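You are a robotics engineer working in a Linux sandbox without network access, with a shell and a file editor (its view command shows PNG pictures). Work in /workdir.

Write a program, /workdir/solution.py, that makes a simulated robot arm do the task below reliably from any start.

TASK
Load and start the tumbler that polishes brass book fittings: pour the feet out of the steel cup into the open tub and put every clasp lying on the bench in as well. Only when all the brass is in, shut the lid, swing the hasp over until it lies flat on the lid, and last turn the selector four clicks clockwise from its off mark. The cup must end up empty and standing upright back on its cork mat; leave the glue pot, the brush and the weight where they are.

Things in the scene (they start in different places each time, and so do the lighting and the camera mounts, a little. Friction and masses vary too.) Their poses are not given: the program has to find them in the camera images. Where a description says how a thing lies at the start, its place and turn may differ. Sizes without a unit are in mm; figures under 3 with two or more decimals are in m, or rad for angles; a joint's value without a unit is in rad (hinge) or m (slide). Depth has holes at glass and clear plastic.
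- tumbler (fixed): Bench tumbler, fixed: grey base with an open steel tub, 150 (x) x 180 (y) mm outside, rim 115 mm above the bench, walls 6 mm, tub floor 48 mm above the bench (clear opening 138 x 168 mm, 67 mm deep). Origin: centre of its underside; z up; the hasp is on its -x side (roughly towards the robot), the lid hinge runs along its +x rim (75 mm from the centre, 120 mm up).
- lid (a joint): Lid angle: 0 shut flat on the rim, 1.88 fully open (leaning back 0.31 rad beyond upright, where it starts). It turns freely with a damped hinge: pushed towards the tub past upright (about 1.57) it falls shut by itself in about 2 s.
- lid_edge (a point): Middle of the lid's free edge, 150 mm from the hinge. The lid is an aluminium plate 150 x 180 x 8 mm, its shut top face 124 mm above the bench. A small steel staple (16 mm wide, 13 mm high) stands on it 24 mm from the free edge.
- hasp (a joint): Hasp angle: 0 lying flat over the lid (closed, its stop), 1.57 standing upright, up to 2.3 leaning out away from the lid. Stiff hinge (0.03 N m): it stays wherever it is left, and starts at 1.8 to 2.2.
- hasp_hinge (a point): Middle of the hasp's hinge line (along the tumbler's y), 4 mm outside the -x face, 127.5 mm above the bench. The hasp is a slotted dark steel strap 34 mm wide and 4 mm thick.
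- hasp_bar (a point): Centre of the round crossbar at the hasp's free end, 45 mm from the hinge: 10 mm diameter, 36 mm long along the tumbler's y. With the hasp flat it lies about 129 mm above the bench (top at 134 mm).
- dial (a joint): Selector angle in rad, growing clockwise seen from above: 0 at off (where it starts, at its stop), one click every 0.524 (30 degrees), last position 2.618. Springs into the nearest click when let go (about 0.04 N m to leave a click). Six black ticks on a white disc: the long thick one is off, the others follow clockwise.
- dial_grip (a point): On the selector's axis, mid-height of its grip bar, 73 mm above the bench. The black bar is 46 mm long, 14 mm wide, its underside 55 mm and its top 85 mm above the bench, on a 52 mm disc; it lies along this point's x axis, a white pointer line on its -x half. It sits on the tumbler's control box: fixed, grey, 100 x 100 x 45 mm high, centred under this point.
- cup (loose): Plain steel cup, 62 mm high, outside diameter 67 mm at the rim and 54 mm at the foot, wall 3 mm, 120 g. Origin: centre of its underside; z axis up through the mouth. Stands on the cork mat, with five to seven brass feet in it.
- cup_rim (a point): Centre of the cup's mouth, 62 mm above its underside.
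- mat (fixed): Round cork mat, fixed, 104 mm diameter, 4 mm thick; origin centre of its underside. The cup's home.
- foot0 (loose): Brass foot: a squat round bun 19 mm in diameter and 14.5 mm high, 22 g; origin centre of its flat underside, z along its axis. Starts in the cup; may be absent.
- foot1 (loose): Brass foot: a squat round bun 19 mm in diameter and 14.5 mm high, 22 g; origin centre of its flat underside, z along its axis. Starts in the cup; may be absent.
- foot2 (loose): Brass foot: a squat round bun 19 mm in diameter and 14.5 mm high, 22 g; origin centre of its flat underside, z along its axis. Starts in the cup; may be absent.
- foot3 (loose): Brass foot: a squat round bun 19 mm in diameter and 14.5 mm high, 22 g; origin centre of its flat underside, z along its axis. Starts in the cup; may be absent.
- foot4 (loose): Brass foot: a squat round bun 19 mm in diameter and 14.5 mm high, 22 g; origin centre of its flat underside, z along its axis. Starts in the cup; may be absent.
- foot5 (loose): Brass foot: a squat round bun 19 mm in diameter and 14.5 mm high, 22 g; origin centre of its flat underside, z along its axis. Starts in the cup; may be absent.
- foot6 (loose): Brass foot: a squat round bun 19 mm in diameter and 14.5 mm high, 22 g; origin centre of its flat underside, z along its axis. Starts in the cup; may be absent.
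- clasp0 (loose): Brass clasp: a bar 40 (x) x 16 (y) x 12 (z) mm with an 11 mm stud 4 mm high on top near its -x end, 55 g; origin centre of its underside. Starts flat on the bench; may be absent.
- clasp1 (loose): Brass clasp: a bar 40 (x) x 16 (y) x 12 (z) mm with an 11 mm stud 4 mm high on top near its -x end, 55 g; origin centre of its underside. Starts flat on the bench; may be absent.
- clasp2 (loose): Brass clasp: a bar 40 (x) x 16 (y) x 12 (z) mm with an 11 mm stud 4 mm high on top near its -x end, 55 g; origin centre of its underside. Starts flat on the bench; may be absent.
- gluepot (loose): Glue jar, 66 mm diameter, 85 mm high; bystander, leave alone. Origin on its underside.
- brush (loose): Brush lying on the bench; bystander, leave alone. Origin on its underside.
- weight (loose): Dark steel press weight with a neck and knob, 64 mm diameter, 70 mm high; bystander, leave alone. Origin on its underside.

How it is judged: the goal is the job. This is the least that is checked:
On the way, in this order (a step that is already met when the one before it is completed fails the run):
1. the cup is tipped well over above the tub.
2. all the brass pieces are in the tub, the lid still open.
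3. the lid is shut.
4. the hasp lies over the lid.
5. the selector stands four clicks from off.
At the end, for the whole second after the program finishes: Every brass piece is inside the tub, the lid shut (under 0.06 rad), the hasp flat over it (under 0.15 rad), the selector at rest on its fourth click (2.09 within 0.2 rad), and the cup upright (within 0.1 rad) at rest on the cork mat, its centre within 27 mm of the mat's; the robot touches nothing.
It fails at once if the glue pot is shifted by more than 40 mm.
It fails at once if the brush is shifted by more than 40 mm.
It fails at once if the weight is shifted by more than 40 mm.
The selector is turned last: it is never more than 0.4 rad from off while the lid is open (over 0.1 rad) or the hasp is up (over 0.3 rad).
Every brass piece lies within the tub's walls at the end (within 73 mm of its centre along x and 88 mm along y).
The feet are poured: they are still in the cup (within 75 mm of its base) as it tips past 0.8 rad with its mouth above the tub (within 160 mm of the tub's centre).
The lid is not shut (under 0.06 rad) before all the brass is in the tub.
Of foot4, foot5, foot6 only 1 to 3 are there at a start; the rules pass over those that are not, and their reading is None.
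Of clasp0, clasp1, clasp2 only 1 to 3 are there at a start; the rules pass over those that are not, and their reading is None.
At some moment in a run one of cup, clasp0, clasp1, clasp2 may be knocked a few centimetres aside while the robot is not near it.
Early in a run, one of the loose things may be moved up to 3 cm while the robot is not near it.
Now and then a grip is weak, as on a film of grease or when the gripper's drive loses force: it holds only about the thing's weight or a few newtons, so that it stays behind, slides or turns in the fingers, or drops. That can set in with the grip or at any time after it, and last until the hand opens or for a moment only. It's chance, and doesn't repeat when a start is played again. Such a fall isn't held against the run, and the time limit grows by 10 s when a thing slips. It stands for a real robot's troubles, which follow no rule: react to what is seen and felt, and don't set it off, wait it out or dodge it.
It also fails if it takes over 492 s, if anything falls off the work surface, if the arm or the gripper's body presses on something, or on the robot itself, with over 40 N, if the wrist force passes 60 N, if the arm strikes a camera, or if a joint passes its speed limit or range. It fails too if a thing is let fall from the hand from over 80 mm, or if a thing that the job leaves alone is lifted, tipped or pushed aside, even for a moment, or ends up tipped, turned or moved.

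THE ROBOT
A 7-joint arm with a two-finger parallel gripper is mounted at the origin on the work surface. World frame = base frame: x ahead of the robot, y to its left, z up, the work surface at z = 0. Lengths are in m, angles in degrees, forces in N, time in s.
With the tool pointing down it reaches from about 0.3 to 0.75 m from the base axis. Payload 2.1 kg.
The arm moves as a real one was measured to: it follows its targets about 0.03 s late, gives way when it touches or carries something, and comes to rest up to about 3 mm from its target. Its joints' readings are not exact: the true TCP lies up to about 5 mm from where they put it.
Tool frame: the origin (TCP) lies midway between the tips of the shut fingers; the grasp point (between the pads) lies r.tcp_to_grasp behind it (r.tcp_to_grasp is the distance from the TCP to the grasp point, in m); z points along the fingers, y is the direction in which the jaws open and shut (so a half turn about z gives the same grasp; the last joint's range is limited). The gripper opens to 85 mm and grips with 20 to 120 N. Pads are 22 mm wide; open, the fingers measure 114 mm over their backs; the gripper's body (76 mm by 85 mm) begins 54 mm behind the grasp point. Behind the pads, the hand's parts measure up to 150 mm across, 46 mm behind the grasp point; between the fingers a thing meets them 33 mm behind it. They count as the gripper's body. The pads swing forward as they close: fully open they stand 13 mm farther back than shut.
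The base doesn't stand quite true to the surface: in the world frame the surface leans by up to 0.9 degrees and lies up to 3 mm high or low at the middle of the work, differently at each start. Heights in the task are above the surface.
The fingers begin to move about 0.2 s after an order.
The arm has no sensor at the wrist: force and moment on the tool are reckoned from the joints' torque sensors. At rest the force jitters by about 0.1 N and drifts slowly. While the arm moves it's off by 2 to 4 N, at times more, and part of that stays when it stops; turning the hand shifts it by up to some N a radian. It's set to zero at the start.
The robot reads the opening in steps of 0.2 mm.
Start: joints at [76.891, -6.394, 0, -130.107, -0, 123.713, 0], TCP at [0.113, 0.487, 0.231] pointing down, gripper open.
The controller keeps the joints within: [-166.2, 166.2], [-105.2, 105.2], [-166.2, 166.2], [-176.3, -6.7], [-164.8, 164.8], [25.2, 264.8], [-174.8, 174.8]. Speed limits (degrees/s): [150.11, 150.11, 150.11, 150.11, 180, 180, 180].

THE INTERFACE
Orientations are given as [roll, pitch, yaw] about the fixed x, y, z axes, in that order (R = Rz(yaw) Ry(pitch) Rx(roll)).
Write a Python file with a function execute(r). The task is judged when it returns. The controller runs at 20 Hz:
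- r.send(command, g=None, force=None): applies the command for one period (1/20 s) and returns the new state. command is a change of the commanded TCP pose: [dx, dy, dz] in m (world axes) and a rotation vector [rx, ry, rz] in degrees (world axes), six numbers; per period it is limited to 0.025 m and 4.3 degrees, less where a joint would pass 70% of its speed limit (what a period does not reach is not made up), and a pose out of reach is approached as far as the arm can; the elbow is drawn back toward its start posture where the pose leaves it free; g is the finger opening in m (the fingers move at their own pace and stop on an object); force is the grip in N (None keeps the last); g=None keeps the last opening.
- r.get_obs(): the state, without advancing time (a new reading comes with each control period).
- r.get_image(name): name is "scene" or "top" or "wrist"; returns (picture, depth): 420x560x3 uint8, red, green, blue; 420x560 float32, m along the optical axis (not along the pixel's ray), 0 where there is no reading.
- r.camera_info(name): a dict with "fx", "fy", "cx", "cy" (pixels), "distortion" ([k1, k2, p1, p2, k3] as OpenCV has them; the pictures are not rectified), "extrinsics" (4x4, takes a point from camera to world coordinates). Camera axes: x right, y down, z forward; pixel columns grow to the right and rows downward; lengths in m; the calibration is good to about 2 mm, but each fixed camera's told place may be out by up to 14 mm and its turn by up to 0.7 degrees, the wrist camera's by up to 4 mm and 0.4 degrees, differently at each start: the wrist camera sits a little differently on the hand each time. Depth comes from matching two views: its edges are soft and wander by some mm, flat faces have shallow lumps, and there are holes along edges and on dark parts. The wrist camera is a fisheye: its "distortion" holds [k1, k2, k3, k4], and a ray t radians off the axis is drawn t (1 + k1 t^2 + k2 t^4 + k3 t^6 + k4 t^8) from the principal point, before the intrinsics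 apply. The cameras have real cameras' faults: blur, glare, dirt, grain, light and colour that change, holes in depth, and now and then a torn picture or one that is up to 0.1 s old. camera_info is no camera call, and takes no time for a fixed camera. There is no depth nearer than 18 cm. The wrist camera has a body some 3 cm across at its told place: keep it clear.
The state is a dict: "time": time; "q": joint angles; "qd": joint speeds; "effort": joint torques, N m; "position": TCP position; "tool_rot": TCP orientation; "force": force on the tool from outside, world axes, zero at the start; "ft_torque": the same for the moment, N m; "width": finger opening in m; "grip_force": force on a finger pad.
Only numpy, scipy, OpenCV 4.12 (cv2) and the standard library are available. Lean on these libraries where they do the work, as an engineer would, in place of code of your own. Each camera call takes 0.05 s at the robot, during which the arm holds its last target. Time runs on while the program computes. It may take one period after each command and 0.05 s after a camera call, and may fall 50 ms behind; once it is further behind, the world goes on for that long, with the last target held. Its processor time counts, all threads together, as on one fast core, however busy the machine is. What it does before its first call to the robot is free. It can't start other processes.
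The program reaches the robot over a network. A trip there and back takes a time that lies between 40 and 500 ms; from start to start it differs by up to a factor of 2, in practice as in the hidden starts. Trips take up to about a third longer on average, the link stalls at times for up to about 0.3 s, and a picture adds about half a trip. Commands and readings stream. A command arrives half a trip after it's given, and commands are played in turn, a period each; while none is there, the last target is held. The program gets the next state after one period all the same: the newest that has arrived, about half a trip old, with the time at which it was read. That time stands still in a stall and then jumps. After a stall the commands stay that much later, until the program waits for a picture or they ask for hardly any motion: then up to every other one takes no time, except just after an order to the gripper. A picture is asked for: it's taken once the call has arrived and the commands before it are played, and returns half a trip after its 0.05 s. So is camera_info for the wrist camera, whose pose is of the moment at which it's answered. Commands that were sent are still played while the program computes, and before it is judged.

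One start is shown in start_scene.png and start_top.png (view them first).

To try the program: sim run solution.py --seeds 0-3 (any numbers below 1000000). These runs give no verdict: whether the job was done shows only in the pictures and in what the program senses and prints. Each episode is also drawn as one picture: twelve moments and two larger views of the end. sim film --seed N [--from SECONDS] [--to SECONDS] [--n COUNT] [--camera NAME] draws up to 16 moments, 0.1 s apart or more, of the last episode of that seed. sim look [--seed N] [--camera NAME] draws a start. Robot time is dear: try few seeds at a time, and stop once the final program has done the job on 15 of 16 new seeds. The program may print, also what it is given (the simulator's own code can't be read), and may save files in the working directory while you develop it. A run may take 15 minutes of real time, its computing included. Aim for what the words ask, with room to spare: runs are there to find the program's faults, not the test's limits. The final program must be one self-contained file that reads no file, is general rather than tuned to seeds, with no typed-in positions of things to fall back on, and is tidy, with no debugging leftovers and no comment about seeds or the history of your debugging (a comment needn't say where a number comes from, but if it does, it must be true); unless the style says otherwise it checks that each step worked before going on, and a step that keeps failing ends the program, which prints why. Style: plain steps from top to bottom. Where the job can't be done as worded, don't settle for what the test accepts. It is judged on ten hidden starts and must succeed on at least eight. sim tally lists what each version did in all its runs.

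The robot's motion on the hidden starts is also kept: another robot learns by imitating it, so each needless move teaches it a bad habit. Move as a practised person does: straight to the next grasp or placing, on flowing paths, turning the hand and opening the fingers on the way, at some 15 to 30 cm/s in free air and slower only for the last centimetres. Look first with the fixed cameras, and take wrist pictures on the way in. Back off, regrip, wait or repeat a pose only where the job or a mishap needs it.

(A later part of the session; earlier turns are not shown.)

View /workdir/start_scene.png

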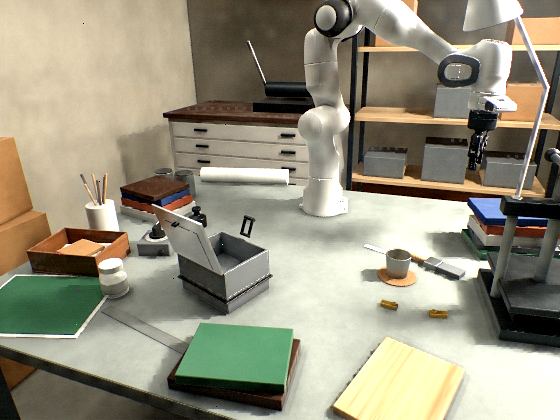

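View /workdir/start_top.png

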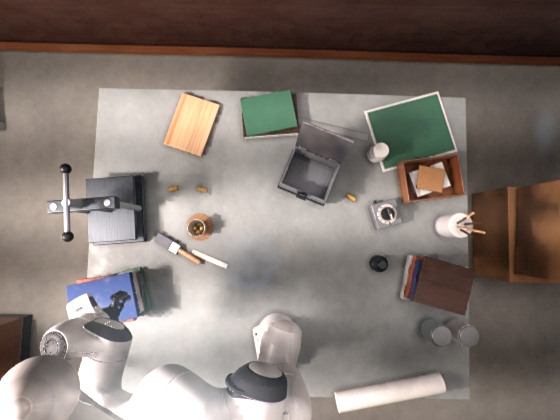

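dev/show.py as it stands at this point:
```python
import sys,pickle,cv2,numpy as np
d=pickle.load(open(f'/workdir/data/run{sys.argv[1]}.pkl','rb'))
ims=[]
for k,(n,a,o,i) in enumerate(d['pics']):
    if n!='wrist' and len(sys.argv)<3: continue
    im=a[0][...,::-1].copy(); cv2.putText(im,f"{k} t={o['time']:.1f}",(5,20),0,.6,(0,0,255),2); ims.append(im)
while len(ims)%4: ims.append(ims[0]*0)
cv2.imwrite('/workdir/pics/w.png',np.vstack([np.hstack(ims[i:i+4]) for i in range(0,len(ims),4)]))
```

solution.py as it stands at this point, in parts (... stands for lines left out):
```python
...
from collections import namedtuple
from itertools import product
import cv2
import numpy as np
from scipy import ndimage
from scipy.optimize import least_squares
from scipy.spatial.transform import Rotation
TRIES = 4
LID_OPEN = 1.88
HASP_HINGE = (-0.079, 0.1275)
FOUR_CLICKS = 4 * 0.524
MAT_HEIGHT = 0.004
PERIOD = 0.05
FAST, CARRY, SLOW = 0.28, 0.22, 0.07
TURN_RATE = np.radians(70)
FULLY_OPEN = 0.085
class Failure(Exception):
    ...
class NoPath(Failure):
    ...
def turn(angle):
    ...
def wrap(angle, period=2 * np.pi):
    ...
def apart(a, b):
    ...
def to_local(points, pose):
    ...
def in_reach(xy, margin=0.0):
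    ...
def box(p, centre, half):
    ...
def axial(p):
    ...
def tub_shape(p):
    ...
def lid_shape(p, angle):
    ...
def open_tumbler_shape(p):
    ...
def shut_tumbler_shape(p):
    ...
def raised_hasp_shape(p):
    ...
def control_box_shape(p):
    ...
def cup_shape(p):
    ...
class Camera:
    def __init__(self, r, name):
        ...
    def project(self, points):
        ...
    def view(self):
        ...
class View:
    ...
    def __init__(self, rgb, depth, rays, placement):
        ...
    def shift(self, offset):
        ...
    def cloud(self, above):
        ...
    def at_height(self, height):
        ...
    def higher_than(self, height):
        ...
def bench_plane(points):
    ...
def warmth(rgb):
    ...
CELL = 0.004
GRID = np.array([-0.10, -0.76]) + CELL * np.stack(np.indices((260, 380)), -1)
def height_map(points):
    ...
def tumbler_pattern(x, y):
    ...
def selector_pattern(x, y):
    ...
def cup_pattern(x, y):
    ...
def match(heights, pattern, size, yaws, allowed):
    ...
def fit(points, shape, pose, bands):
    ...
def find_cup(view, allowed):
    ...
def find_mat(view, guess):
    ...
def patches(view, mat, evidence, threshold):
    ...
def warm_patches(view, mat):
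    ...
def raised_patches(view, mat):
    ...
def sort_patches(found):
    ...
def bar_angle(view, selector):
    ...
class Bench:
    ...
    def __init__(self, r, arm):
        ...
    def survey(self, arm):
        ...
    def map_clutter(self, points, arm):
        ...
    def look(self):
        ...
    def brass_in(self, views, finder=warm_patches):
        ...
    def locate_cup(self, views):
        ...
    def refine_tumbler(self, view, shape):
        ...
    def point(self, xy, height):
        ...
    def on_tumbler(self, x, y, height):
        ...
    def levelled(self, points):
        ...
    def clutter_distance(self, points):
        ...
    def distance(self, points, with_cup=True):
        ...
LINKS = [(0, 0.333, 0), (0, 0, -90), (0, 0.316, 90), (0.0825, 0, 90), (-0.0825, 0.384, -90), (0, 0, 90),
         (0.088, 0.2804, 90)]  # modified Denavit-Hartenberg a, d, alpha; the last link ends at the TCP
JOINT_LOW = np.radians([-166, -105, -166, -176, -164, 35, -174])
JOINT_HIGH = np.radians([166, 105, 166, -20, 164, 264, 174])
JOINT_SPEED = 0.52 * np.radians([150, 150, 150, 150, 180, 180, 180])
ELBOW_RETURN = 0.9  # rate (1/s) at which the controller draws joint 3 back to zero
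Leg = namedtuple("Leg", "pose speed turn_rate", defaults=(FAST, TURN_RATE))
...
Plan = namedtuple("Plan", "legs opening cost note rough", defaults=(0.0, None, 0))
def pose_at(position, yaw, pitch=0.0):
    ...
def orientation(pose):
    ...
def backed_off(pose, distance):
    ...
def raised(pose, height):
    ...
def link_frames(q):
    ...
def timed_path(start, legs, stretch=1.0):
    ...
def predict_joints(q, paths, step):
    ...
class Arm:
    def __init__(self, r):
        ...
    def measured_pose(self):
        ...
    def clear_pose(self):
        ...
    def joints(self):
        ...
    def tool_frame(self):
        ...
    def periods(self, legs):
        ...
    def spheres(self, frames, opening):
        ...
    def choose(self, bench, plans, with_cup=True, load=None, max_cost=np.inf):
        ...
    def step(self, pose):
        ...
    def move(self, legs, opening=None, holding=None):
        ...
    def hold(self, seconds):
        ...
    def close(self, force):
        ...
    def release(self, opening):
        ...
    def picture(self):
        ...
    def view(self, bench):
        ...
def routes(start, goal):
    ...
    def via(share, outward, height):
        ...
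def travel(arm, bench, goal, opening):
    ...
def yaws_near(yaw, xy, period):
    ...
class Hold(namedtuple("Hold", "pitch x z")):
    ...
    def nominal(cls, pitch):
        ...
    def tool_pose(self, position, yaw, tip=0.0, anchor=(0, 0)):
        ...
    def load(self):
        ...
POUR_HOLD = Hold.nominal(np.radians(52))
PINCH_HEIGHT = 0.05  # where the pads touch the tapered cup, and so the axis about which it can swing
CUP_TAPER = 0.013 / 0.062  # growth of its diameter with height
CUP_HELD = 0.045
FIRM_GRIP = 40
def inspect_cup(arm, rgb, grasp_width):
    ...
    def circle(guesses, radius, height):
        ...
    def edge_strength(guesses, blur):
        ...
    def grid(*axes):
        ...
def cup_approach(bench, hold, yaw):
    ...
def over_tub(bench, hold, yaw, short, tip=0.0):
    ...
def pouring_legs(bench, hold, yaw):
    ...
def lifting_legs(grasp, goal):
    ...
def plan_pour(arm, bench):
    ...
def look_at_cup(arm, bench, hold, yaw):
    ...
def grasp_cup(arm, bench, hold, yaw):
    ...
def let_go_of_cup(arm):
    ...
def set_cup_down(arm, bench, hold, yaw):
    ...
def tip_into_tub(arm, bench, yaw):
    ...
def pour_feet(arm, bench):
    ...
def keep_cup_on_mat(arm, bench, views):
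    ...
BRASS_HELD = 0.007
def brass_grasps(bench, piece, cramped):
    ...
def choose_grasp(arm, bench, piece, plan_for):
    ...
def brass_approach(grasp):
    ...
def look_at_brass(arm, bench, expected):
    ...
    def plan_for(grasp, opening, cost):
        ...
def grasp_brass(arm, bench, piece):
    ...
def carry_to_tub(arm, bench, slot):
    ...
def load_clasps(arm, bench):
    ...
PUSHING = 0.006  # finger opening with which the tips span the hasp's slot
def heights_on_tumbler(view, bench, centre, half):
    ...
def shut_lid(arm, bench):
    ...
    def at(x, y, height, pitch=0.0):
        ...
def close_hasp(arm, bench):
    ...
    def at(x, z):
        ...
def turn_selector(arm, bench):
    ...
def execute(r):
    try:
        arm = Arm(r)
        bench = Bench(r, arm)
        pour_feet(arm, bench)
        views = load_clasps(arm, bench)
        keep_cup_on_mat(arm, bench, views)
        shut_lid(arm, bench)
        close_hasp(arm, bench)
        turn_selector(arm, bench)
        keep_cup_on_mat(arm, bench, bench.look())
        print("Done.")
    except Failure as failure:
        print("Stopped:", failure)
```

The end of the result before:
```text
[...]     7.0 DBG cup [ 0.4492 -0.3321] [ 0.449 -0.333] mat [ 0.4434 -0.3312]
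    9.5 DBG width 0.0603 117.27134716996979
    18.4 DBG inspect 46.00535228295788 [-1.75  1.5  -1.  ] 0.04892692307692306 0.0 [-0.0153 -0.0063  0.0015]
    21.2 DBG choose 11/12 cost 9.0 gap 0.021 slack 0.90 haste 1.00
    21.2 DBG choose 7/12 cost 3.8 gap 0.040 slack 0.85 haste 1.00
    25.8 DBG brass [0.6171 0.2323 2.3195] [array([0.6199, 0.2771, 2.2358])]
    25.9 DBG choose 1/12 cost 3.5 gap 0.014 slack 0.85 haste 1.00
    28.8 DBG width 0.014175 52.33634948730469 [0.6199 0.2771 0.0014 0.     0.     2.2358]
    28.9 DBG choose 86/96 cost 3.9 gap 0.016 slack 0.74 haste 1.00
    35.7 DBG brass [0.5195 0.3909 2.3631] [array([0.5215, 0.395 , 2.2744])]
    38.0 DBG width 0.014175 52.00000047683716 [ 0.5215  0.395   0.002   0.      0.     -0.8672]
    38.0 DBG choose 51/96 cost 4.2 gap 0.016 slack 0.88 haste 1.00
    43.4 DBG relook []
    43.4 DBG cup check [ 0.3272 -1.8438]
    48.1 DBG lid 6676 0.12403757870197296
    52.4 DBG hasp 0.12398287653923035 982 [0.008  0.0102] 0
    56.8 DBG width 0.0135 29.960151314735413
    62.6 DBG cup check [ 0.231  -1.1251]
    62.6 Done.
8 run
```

```bash
cd /workdir; python3 - <<'E'
import pickle,numpy as np,glob
np.set_printoptions(precision=1,suppress=True)
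d=pickle.load(open('data/run13.pkl','rb'))
for c,g,f,o in d['log'][::2]:
    if 36.2<o['time']<38.2: print(round(o['time'],2),round(o['width'],4),round(o['grip_force'],1),o['position']*1e3)
d=pickle.load(open('data/run8.pkl','rb'))
for c,g,f,o in d['log'][::5]:
    if 32<o['time']<42: print(round(o['time'],2),o['position']*1e3,o['tool_rot'],o['q'],abs(o['qd']).max().round(),o['force'])
E
ls pics | tail -12; sim tally | tail -5; sim film --seed 8 --from 35 --to 41 --n 8 --camera scene; cd dev; python3 show.py 15
```

View /workdir/pics/w.png

```text
36.23 0.0374 0.0 [ 653.9 -268.2   -1.4]
36.31 0.0259 0.0 [ 653.9 -268.1   -1.4]
36.31 0.0259 0.0 [ 653.9 -268.1   -1.4]
36.5 0.0142 51.9 [ 654.  -268.2   -1. ]
36.71 0.0158 6.9 [ 653.9 -268.1   -1.2]
36.81 0.0158 6.2 [ 653.9 -268.1   -1.2]
36.86 0.0158 6.1 [ 653.9 -268.1   -1.3]
36.93 0.0158 6.2 [ 653.9 -268.1   -1.3]
37.03 0.0158 6.2 [ 653.9 -268.1   -1.2]
37.19 0.0158 6.1 [ 653.9 -268.1   -1.3]
37.26 0.0158 6.1 [ 653.9 -268.1   -1.3]
37.36 0.0158 6.0 [ 654.  -268.2   -1. ]
37.47 0.0158 6.0 [ 654.8 -268.6    3.1]
37.57 0.0158 5.7 [ 655.7 -269.    15.4]
37.67 0.0108 0.0 [ 656.3 -269.2   39.3]
37.77 0.0 0.0 [ 656.2 -269.    67.9]
37.85 0.0 0.0 [ 655.2 -268.3   89.6]
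32.15 [551.5  75.4  78.6] [ 180.    -0.1 -106.9] [  -1.4   16.7    9.2 -125.8   -4.4  142.2  117.8] 3.0 [ 6.2  8.4 -1.1]
32.32 [551.5  75.7  78.8] [ 180.    -0.1 -106.9] [  -0.8   16.7    8.6 -125.8   -4.2  142.2  117.6] 2.0 [ 6.2  8.6 -0.7]
32.65 [552.4  75.7  82.1] [-179.8    0.  -106.9] [  -0.2   16.3    8.  -125.8   -3.7  142.   117.3] 7.0 [ 4.4  8.6 -2. ]
32.87 [553.1  75.5 112.8] [-179.7    0.  -106.9] [   0.3   12.9    7.6 -125.2   -2.7  138.3  116.6] 25.0 [ 5.3  8.2 -1.3]
33.15 [552.9  76.1 160.2] [-179.7   -0.1 -107. ] [   0.9    8.4    7.1 -123.4   -1.6  131.9  116. ] 22.0 [ 7.1  8.4 -1.2]
33.39 [556.8  82.3 200.4] [-179.7   -0.4 -107.1] [   2.     6.     6.8 -119.8   -1.5  125.9  116.7] 25.0 [ 6.4  9.5 -0.1]
33.67 [562.3  90.6 242.2] [-179.9   -1.  -107.5] [   3.2    4.8    6.5 -114.8   -1.7  119.3  118. ] 20.0 [ 5.9  8.5 -1. ]
33.9 [567.5  97.4 278. ] [-179.8   -1.5 -107.9] [   4.2    4.4    6.3 -109.8   -2.1  113.7  119.2] 28.0 [6.5 8.2 0. ]
34.16 [571.8 103.6 307.8] [-179.8   -2.2 -108.3] [   5.1    4.7    6.2 -105.    -2.7  108.8  120.5] 31.0 [ 4.6  7.5 -0.9]
34.39 [588.3 129.3 320.9] [-179.9   -4.5 -109.5] [  8.    9.6   6.5 -96.4  -5.  103.5 125.3] 41.0 [4.7 8.6 0.2]
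34.65 [615.2 164.4 317.9] [-179.9   -7.6 -111.3] [ 12.   18.7   6.7 -84.   -8.1  97.6 131.1] 54.0 [ 6.3  8.2 -2.3]
34.87 [635.9 193.3 317.6] [-180.   -10.3 -112.8] [ 15.7  27.5   6.1 -70.5 -10.2  90.6 134.8] 73.0 [ 7.1  8.3 -1.6]
35.17 [661.9 227.8 314.4] [ 179.9  -13.6 -114.5] [ 20.9  45.1   4.4 -41.7 -12.3  76.6 137. ] 105.0 [ 7.4  9.7 -0.9]
35.4 [672.  236.1 285.4] [ 179.9  -14.6 -115. ] [ 22.3  53.1   3.3 -31.8 -12.5  73.9 137.2] 63.0 [ 7.1  8.6 -0.7]
35.64 [673.4 240.2 249.4] [ 179.8  -15.1 -115.3] [ 22.4  50.2   2.7 -42.4 -11.7  80.9 139. ] 19.0 [ 6.3  9.1 -0.2]
35.91 [678.  246.6 203.1] [ 179.8  -15.7 -115.6] [ 23.2  52.3   1.6 -45.3 -11.2  85.4 140.2] 13.0 [ 7.2  9.4 -2.2]
36.17 [681.8 251.7 160.9] [ 179.7  -16.2 -115.9] [ 23.9  55.7   0.6 -45.6 -10.6  88.4 141.1] 16.0 [ 6.9  7.8 -0.8]
37.06 [687.8 258.6 118.2] [ 180.   -16.6 -116.3] [ 25.   61.2  -1.2 -41.8  -9.4  90.  141.8] 0.0 [ 6.6  7.4 -0.7]
37.3 [687.8 258.6 118.2] [ 180.   -16.6 -116.4] [ 25.   61.2  -1.2 -41.8  -9.4  90.  141.8] 1.0 [ 6.7  7.2 -0.9]
37.56 [686.  257.5 110. ] [ 179.9  -16.5 -117.4] [ 25.1  60.7  -1.7 -43.9  -8.6  91.5 142.7] 33.0 [6.4 8.9 0.1]
37.79 [680.  252.6  76.4] [ 179.9  -15.8 -120.9] [ 24.8  58.6  -2.1 -52.4  -7.3  98.  146.3] 40.0 [6.9 8.8 0.7]
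38.05 [670.  243.   23.1] [ 179.9  -14.7 -125.3] [ 24.1  58.   -2.4 -61.4  -5.8 106.8 150.2] 20.0 [ 8.8  8.6 -3.3]
38.31 [666.7 240.3   8.2] [ 179.9  -14.5 -125.7] [ 24.1  58.1  -2.6 -63.5  -5.6 109.1 150.6] 7.0 [ 6.2  9.1 -0.6]
38.56 [666.1 239.1   0.9] [ 179.9  -14.5 -125.7] [ 24.1  58.5  -2.7 -64.   -5.5 110.  150.6] 0.0 [ 7.8  6.8 -2.2]
38.77 [666.3 239.1   1.2] [ 179.9  -14.4 -125.8] [ 24.1  58.5  -2.8 -64.   -5.5 110.  150.6] 0.0 [ 8.1  7.3 -1.7]
39.05 [666.5 239.3   1.8] [ 179.9  -14.4 -125.8] [ 24.1  58.4  -2.8 -64.   -5.4 110.  150.6] 1.0 [ 7.7  8.  -1.5]
39.36 [666.2 239.1   1.5] [ 179.9  -14.4 -125.8] [ 24.2  58.4  -2.9 -64.   -5.4 110.  150.6] 0.0 [ 7.5  8.2 -1.8]
39.55 [666.2 239.1   1.5] [ 179.9  -14.4 -125.8] [ 24.2  58.4  -2.9 -64.   -5.3 110.  150.6] 0.0 [ 7.4  8.1 -1.9]
39.8 [667.9 240.4   5.1] [-179.9  -14.2 -125.9] [ 24.2  58.3  -2.9 -63.7  -5.3 109.8 150.6] 7.0 [ 6.6  7.2 -3.4]
40.08 [674.8 250.2  53.9] [-179.9  -14.1 -125.9] [ 24.7  56.8  -3.  -59.   -5.1 103.7 150.4] 27.0 [8.8 7.9 0.9]
40.35 [682.4 259.3 105.5] [-179.8  -14.  -125.3] [ 25.   57.   -3.  -51.1  -5.   96.2 149.5] 47.0 [ 8.1  8.9 -2.6]
40.64 [679.4 253.9 189.1] [-180.   -13.4 -119.4] [ 25.1  50.8  -3.  -50.1  -5.8  90.2 142.9] 31.0 [ 7.7  8.3 -1.9]
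40.89 [671.5 242.8 259.7] [-179.9  -12.7 -113.3] [ 24.9  44.5  -3.  -50.8  -6.7  86.2 136. ] 28.0 [ 5.7  8.4 -0.7]
41.12 [665.2 230.8 314.3] [ 180.   -11.9 -105.6] [ 24.3  40.   -2.6 -50.8  -7.7  83.4 127.4] 51.0 [6.8 9.4 0.2]
41.35 [650.8 205.8 323.5] [179.7 -10.3 -91.3] [ 22.2  28.4  -1.3 -68.7  -8.8  92.8 113.2] 88.0 [ 5.3 10.  -2.3]
41.55 [636.1 180.2 321.3] [179.7  -8.9 -77.4] [ 19.4  20.   -0.1 -82.3  -8.9 100.8  98.5] 75.0 [ 4.3 10.1 -1.5]
41.85 [614.1 143.4 320.7] [179.6  -6.4 -56.5] [ 15.1  11.3   0.6 -95.2  -6.6 108.   74.2] 84.0 [ 3.4 10.3 -2.4]
film_31_14.png
film_31_15.png
film_31_16.png
film_31_8.png
hscene.png
htop.png
scene0.png
scene1.png
top0.png
top1.png
w.png
w0.png
version 4, dev/run.py: 1 runs, on seeds 3; peak wrist force 7 N, highest fall 46 mm, largest shift of a thing to be left alone 0 mm
version 5, dev/run.py: 3 runs, on seeds 0-2; peak wrist force 28 N, highest fall 58 mm, largest shift of a thing to be left alone 0 mm
version 6, dev/run.py: 6 runs, on seeds 4-9; peak wrist force 15 N, highest fall 78 mm, largest shift of a thing to be left alone 0 mm
version 7, dev/run.py: 8 runs, on seeds 8,10-16; peak wrist force 14 N, highest fall 77 mm, largest shift of a thing to be left alone 0 mm
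The program as it stands hasn't run.
picture: /workdir/pics/part_0_8.png
```

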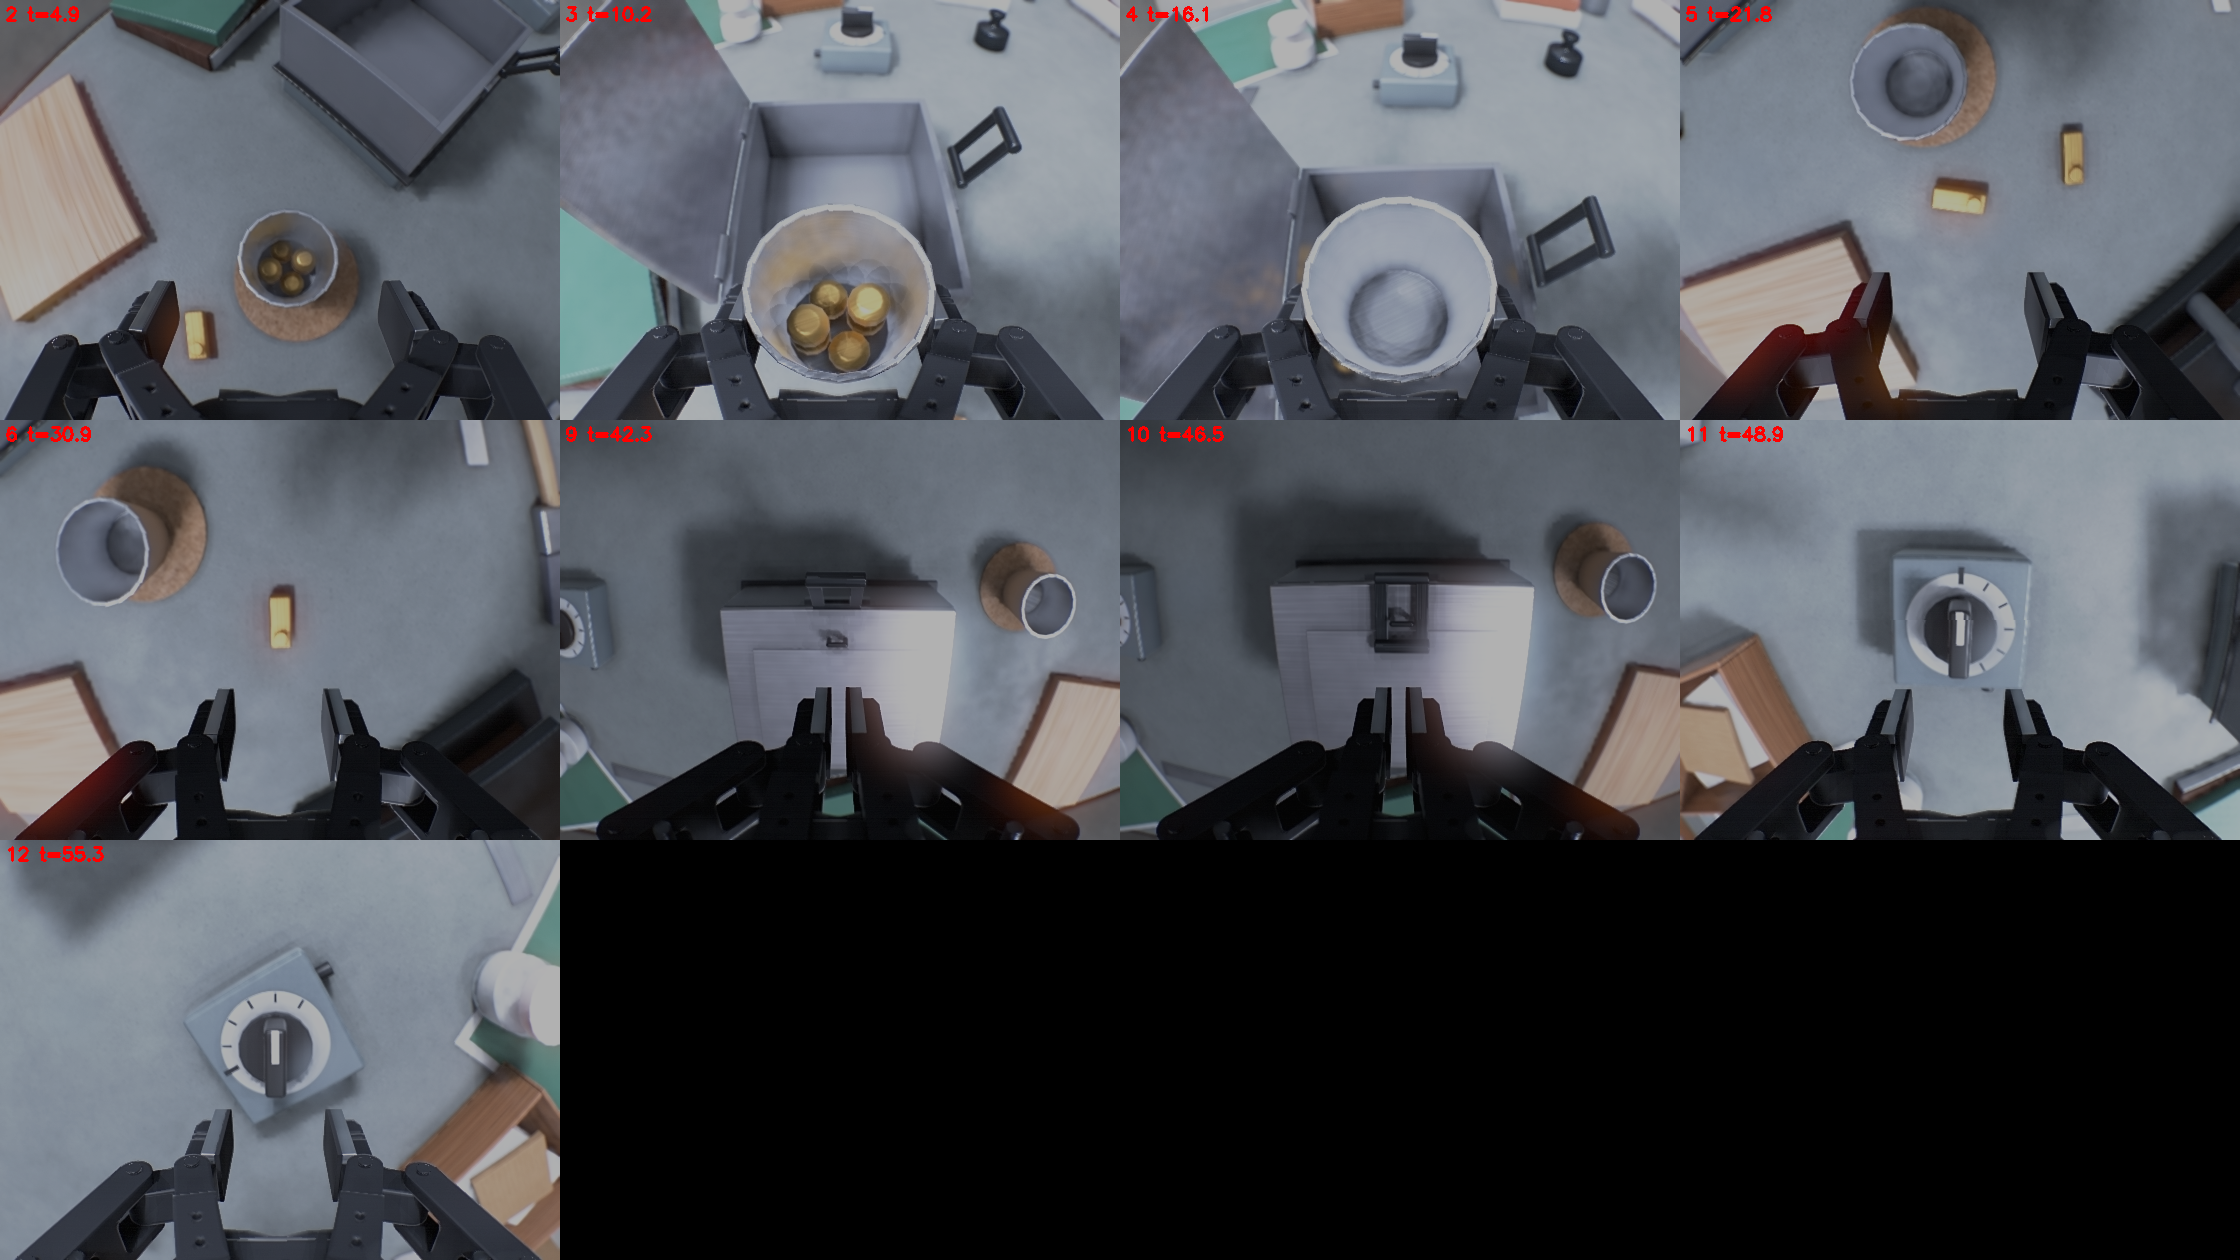

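```bash
cd /workdir; python3 - <<'E'
s=open('solution.py').read()
s=s.replace("        views = load_clasps(arm, bench)\n","        return\n")
open('dev/v_pour.py','w').write(s)
E
mkdir -p data/keep; cp data/run[4-9].pkl data/keep/; sim run dev/v_pour.py --seeds 4,7 | grep -e seed -e inspect; sim tally | tail -3; sim film --seed 7 --from 12 --to 14.6 --n 16 --camera top
```

```text
seed 4: ran (22.07 s, 0.97 s of it while the program computed)
    DBG inspect 50.997323858521064 [-3.25  1.5  -1.5 ] 0.04785384615384616 0.0 [-0.05831157 -0.02897045 -0.02577925]
seed 7: ran (21.96 s, 1.03 s of it while the program computed)
    DBG inspect 41.99464771704211 [-2.25  2.5   0.  ] 0.05 0.0 [-0.00152083  0.00651384  0.01429732]
seed 4 drawn, picture: /workdir/pics/film_33_4.png
seed 7 drawn, picture: /workdir/pics/film_33_7.png
version 7, dev/run.py: 8 runs, on seeds 8,10-16; peak wrist force 14 N, highest fall 77 mm, largest shift of a thing to be left alone 0 mm
version 8, dev/v_pour.py: 2 runs, on seeds 4,7; peak wrist force 7 N, highest fall 63 mm, largest shift of a thing to be left alone 0 mm
The program as it stands hasn't run.
picture: /workdir/pics/part_1_7.png
```

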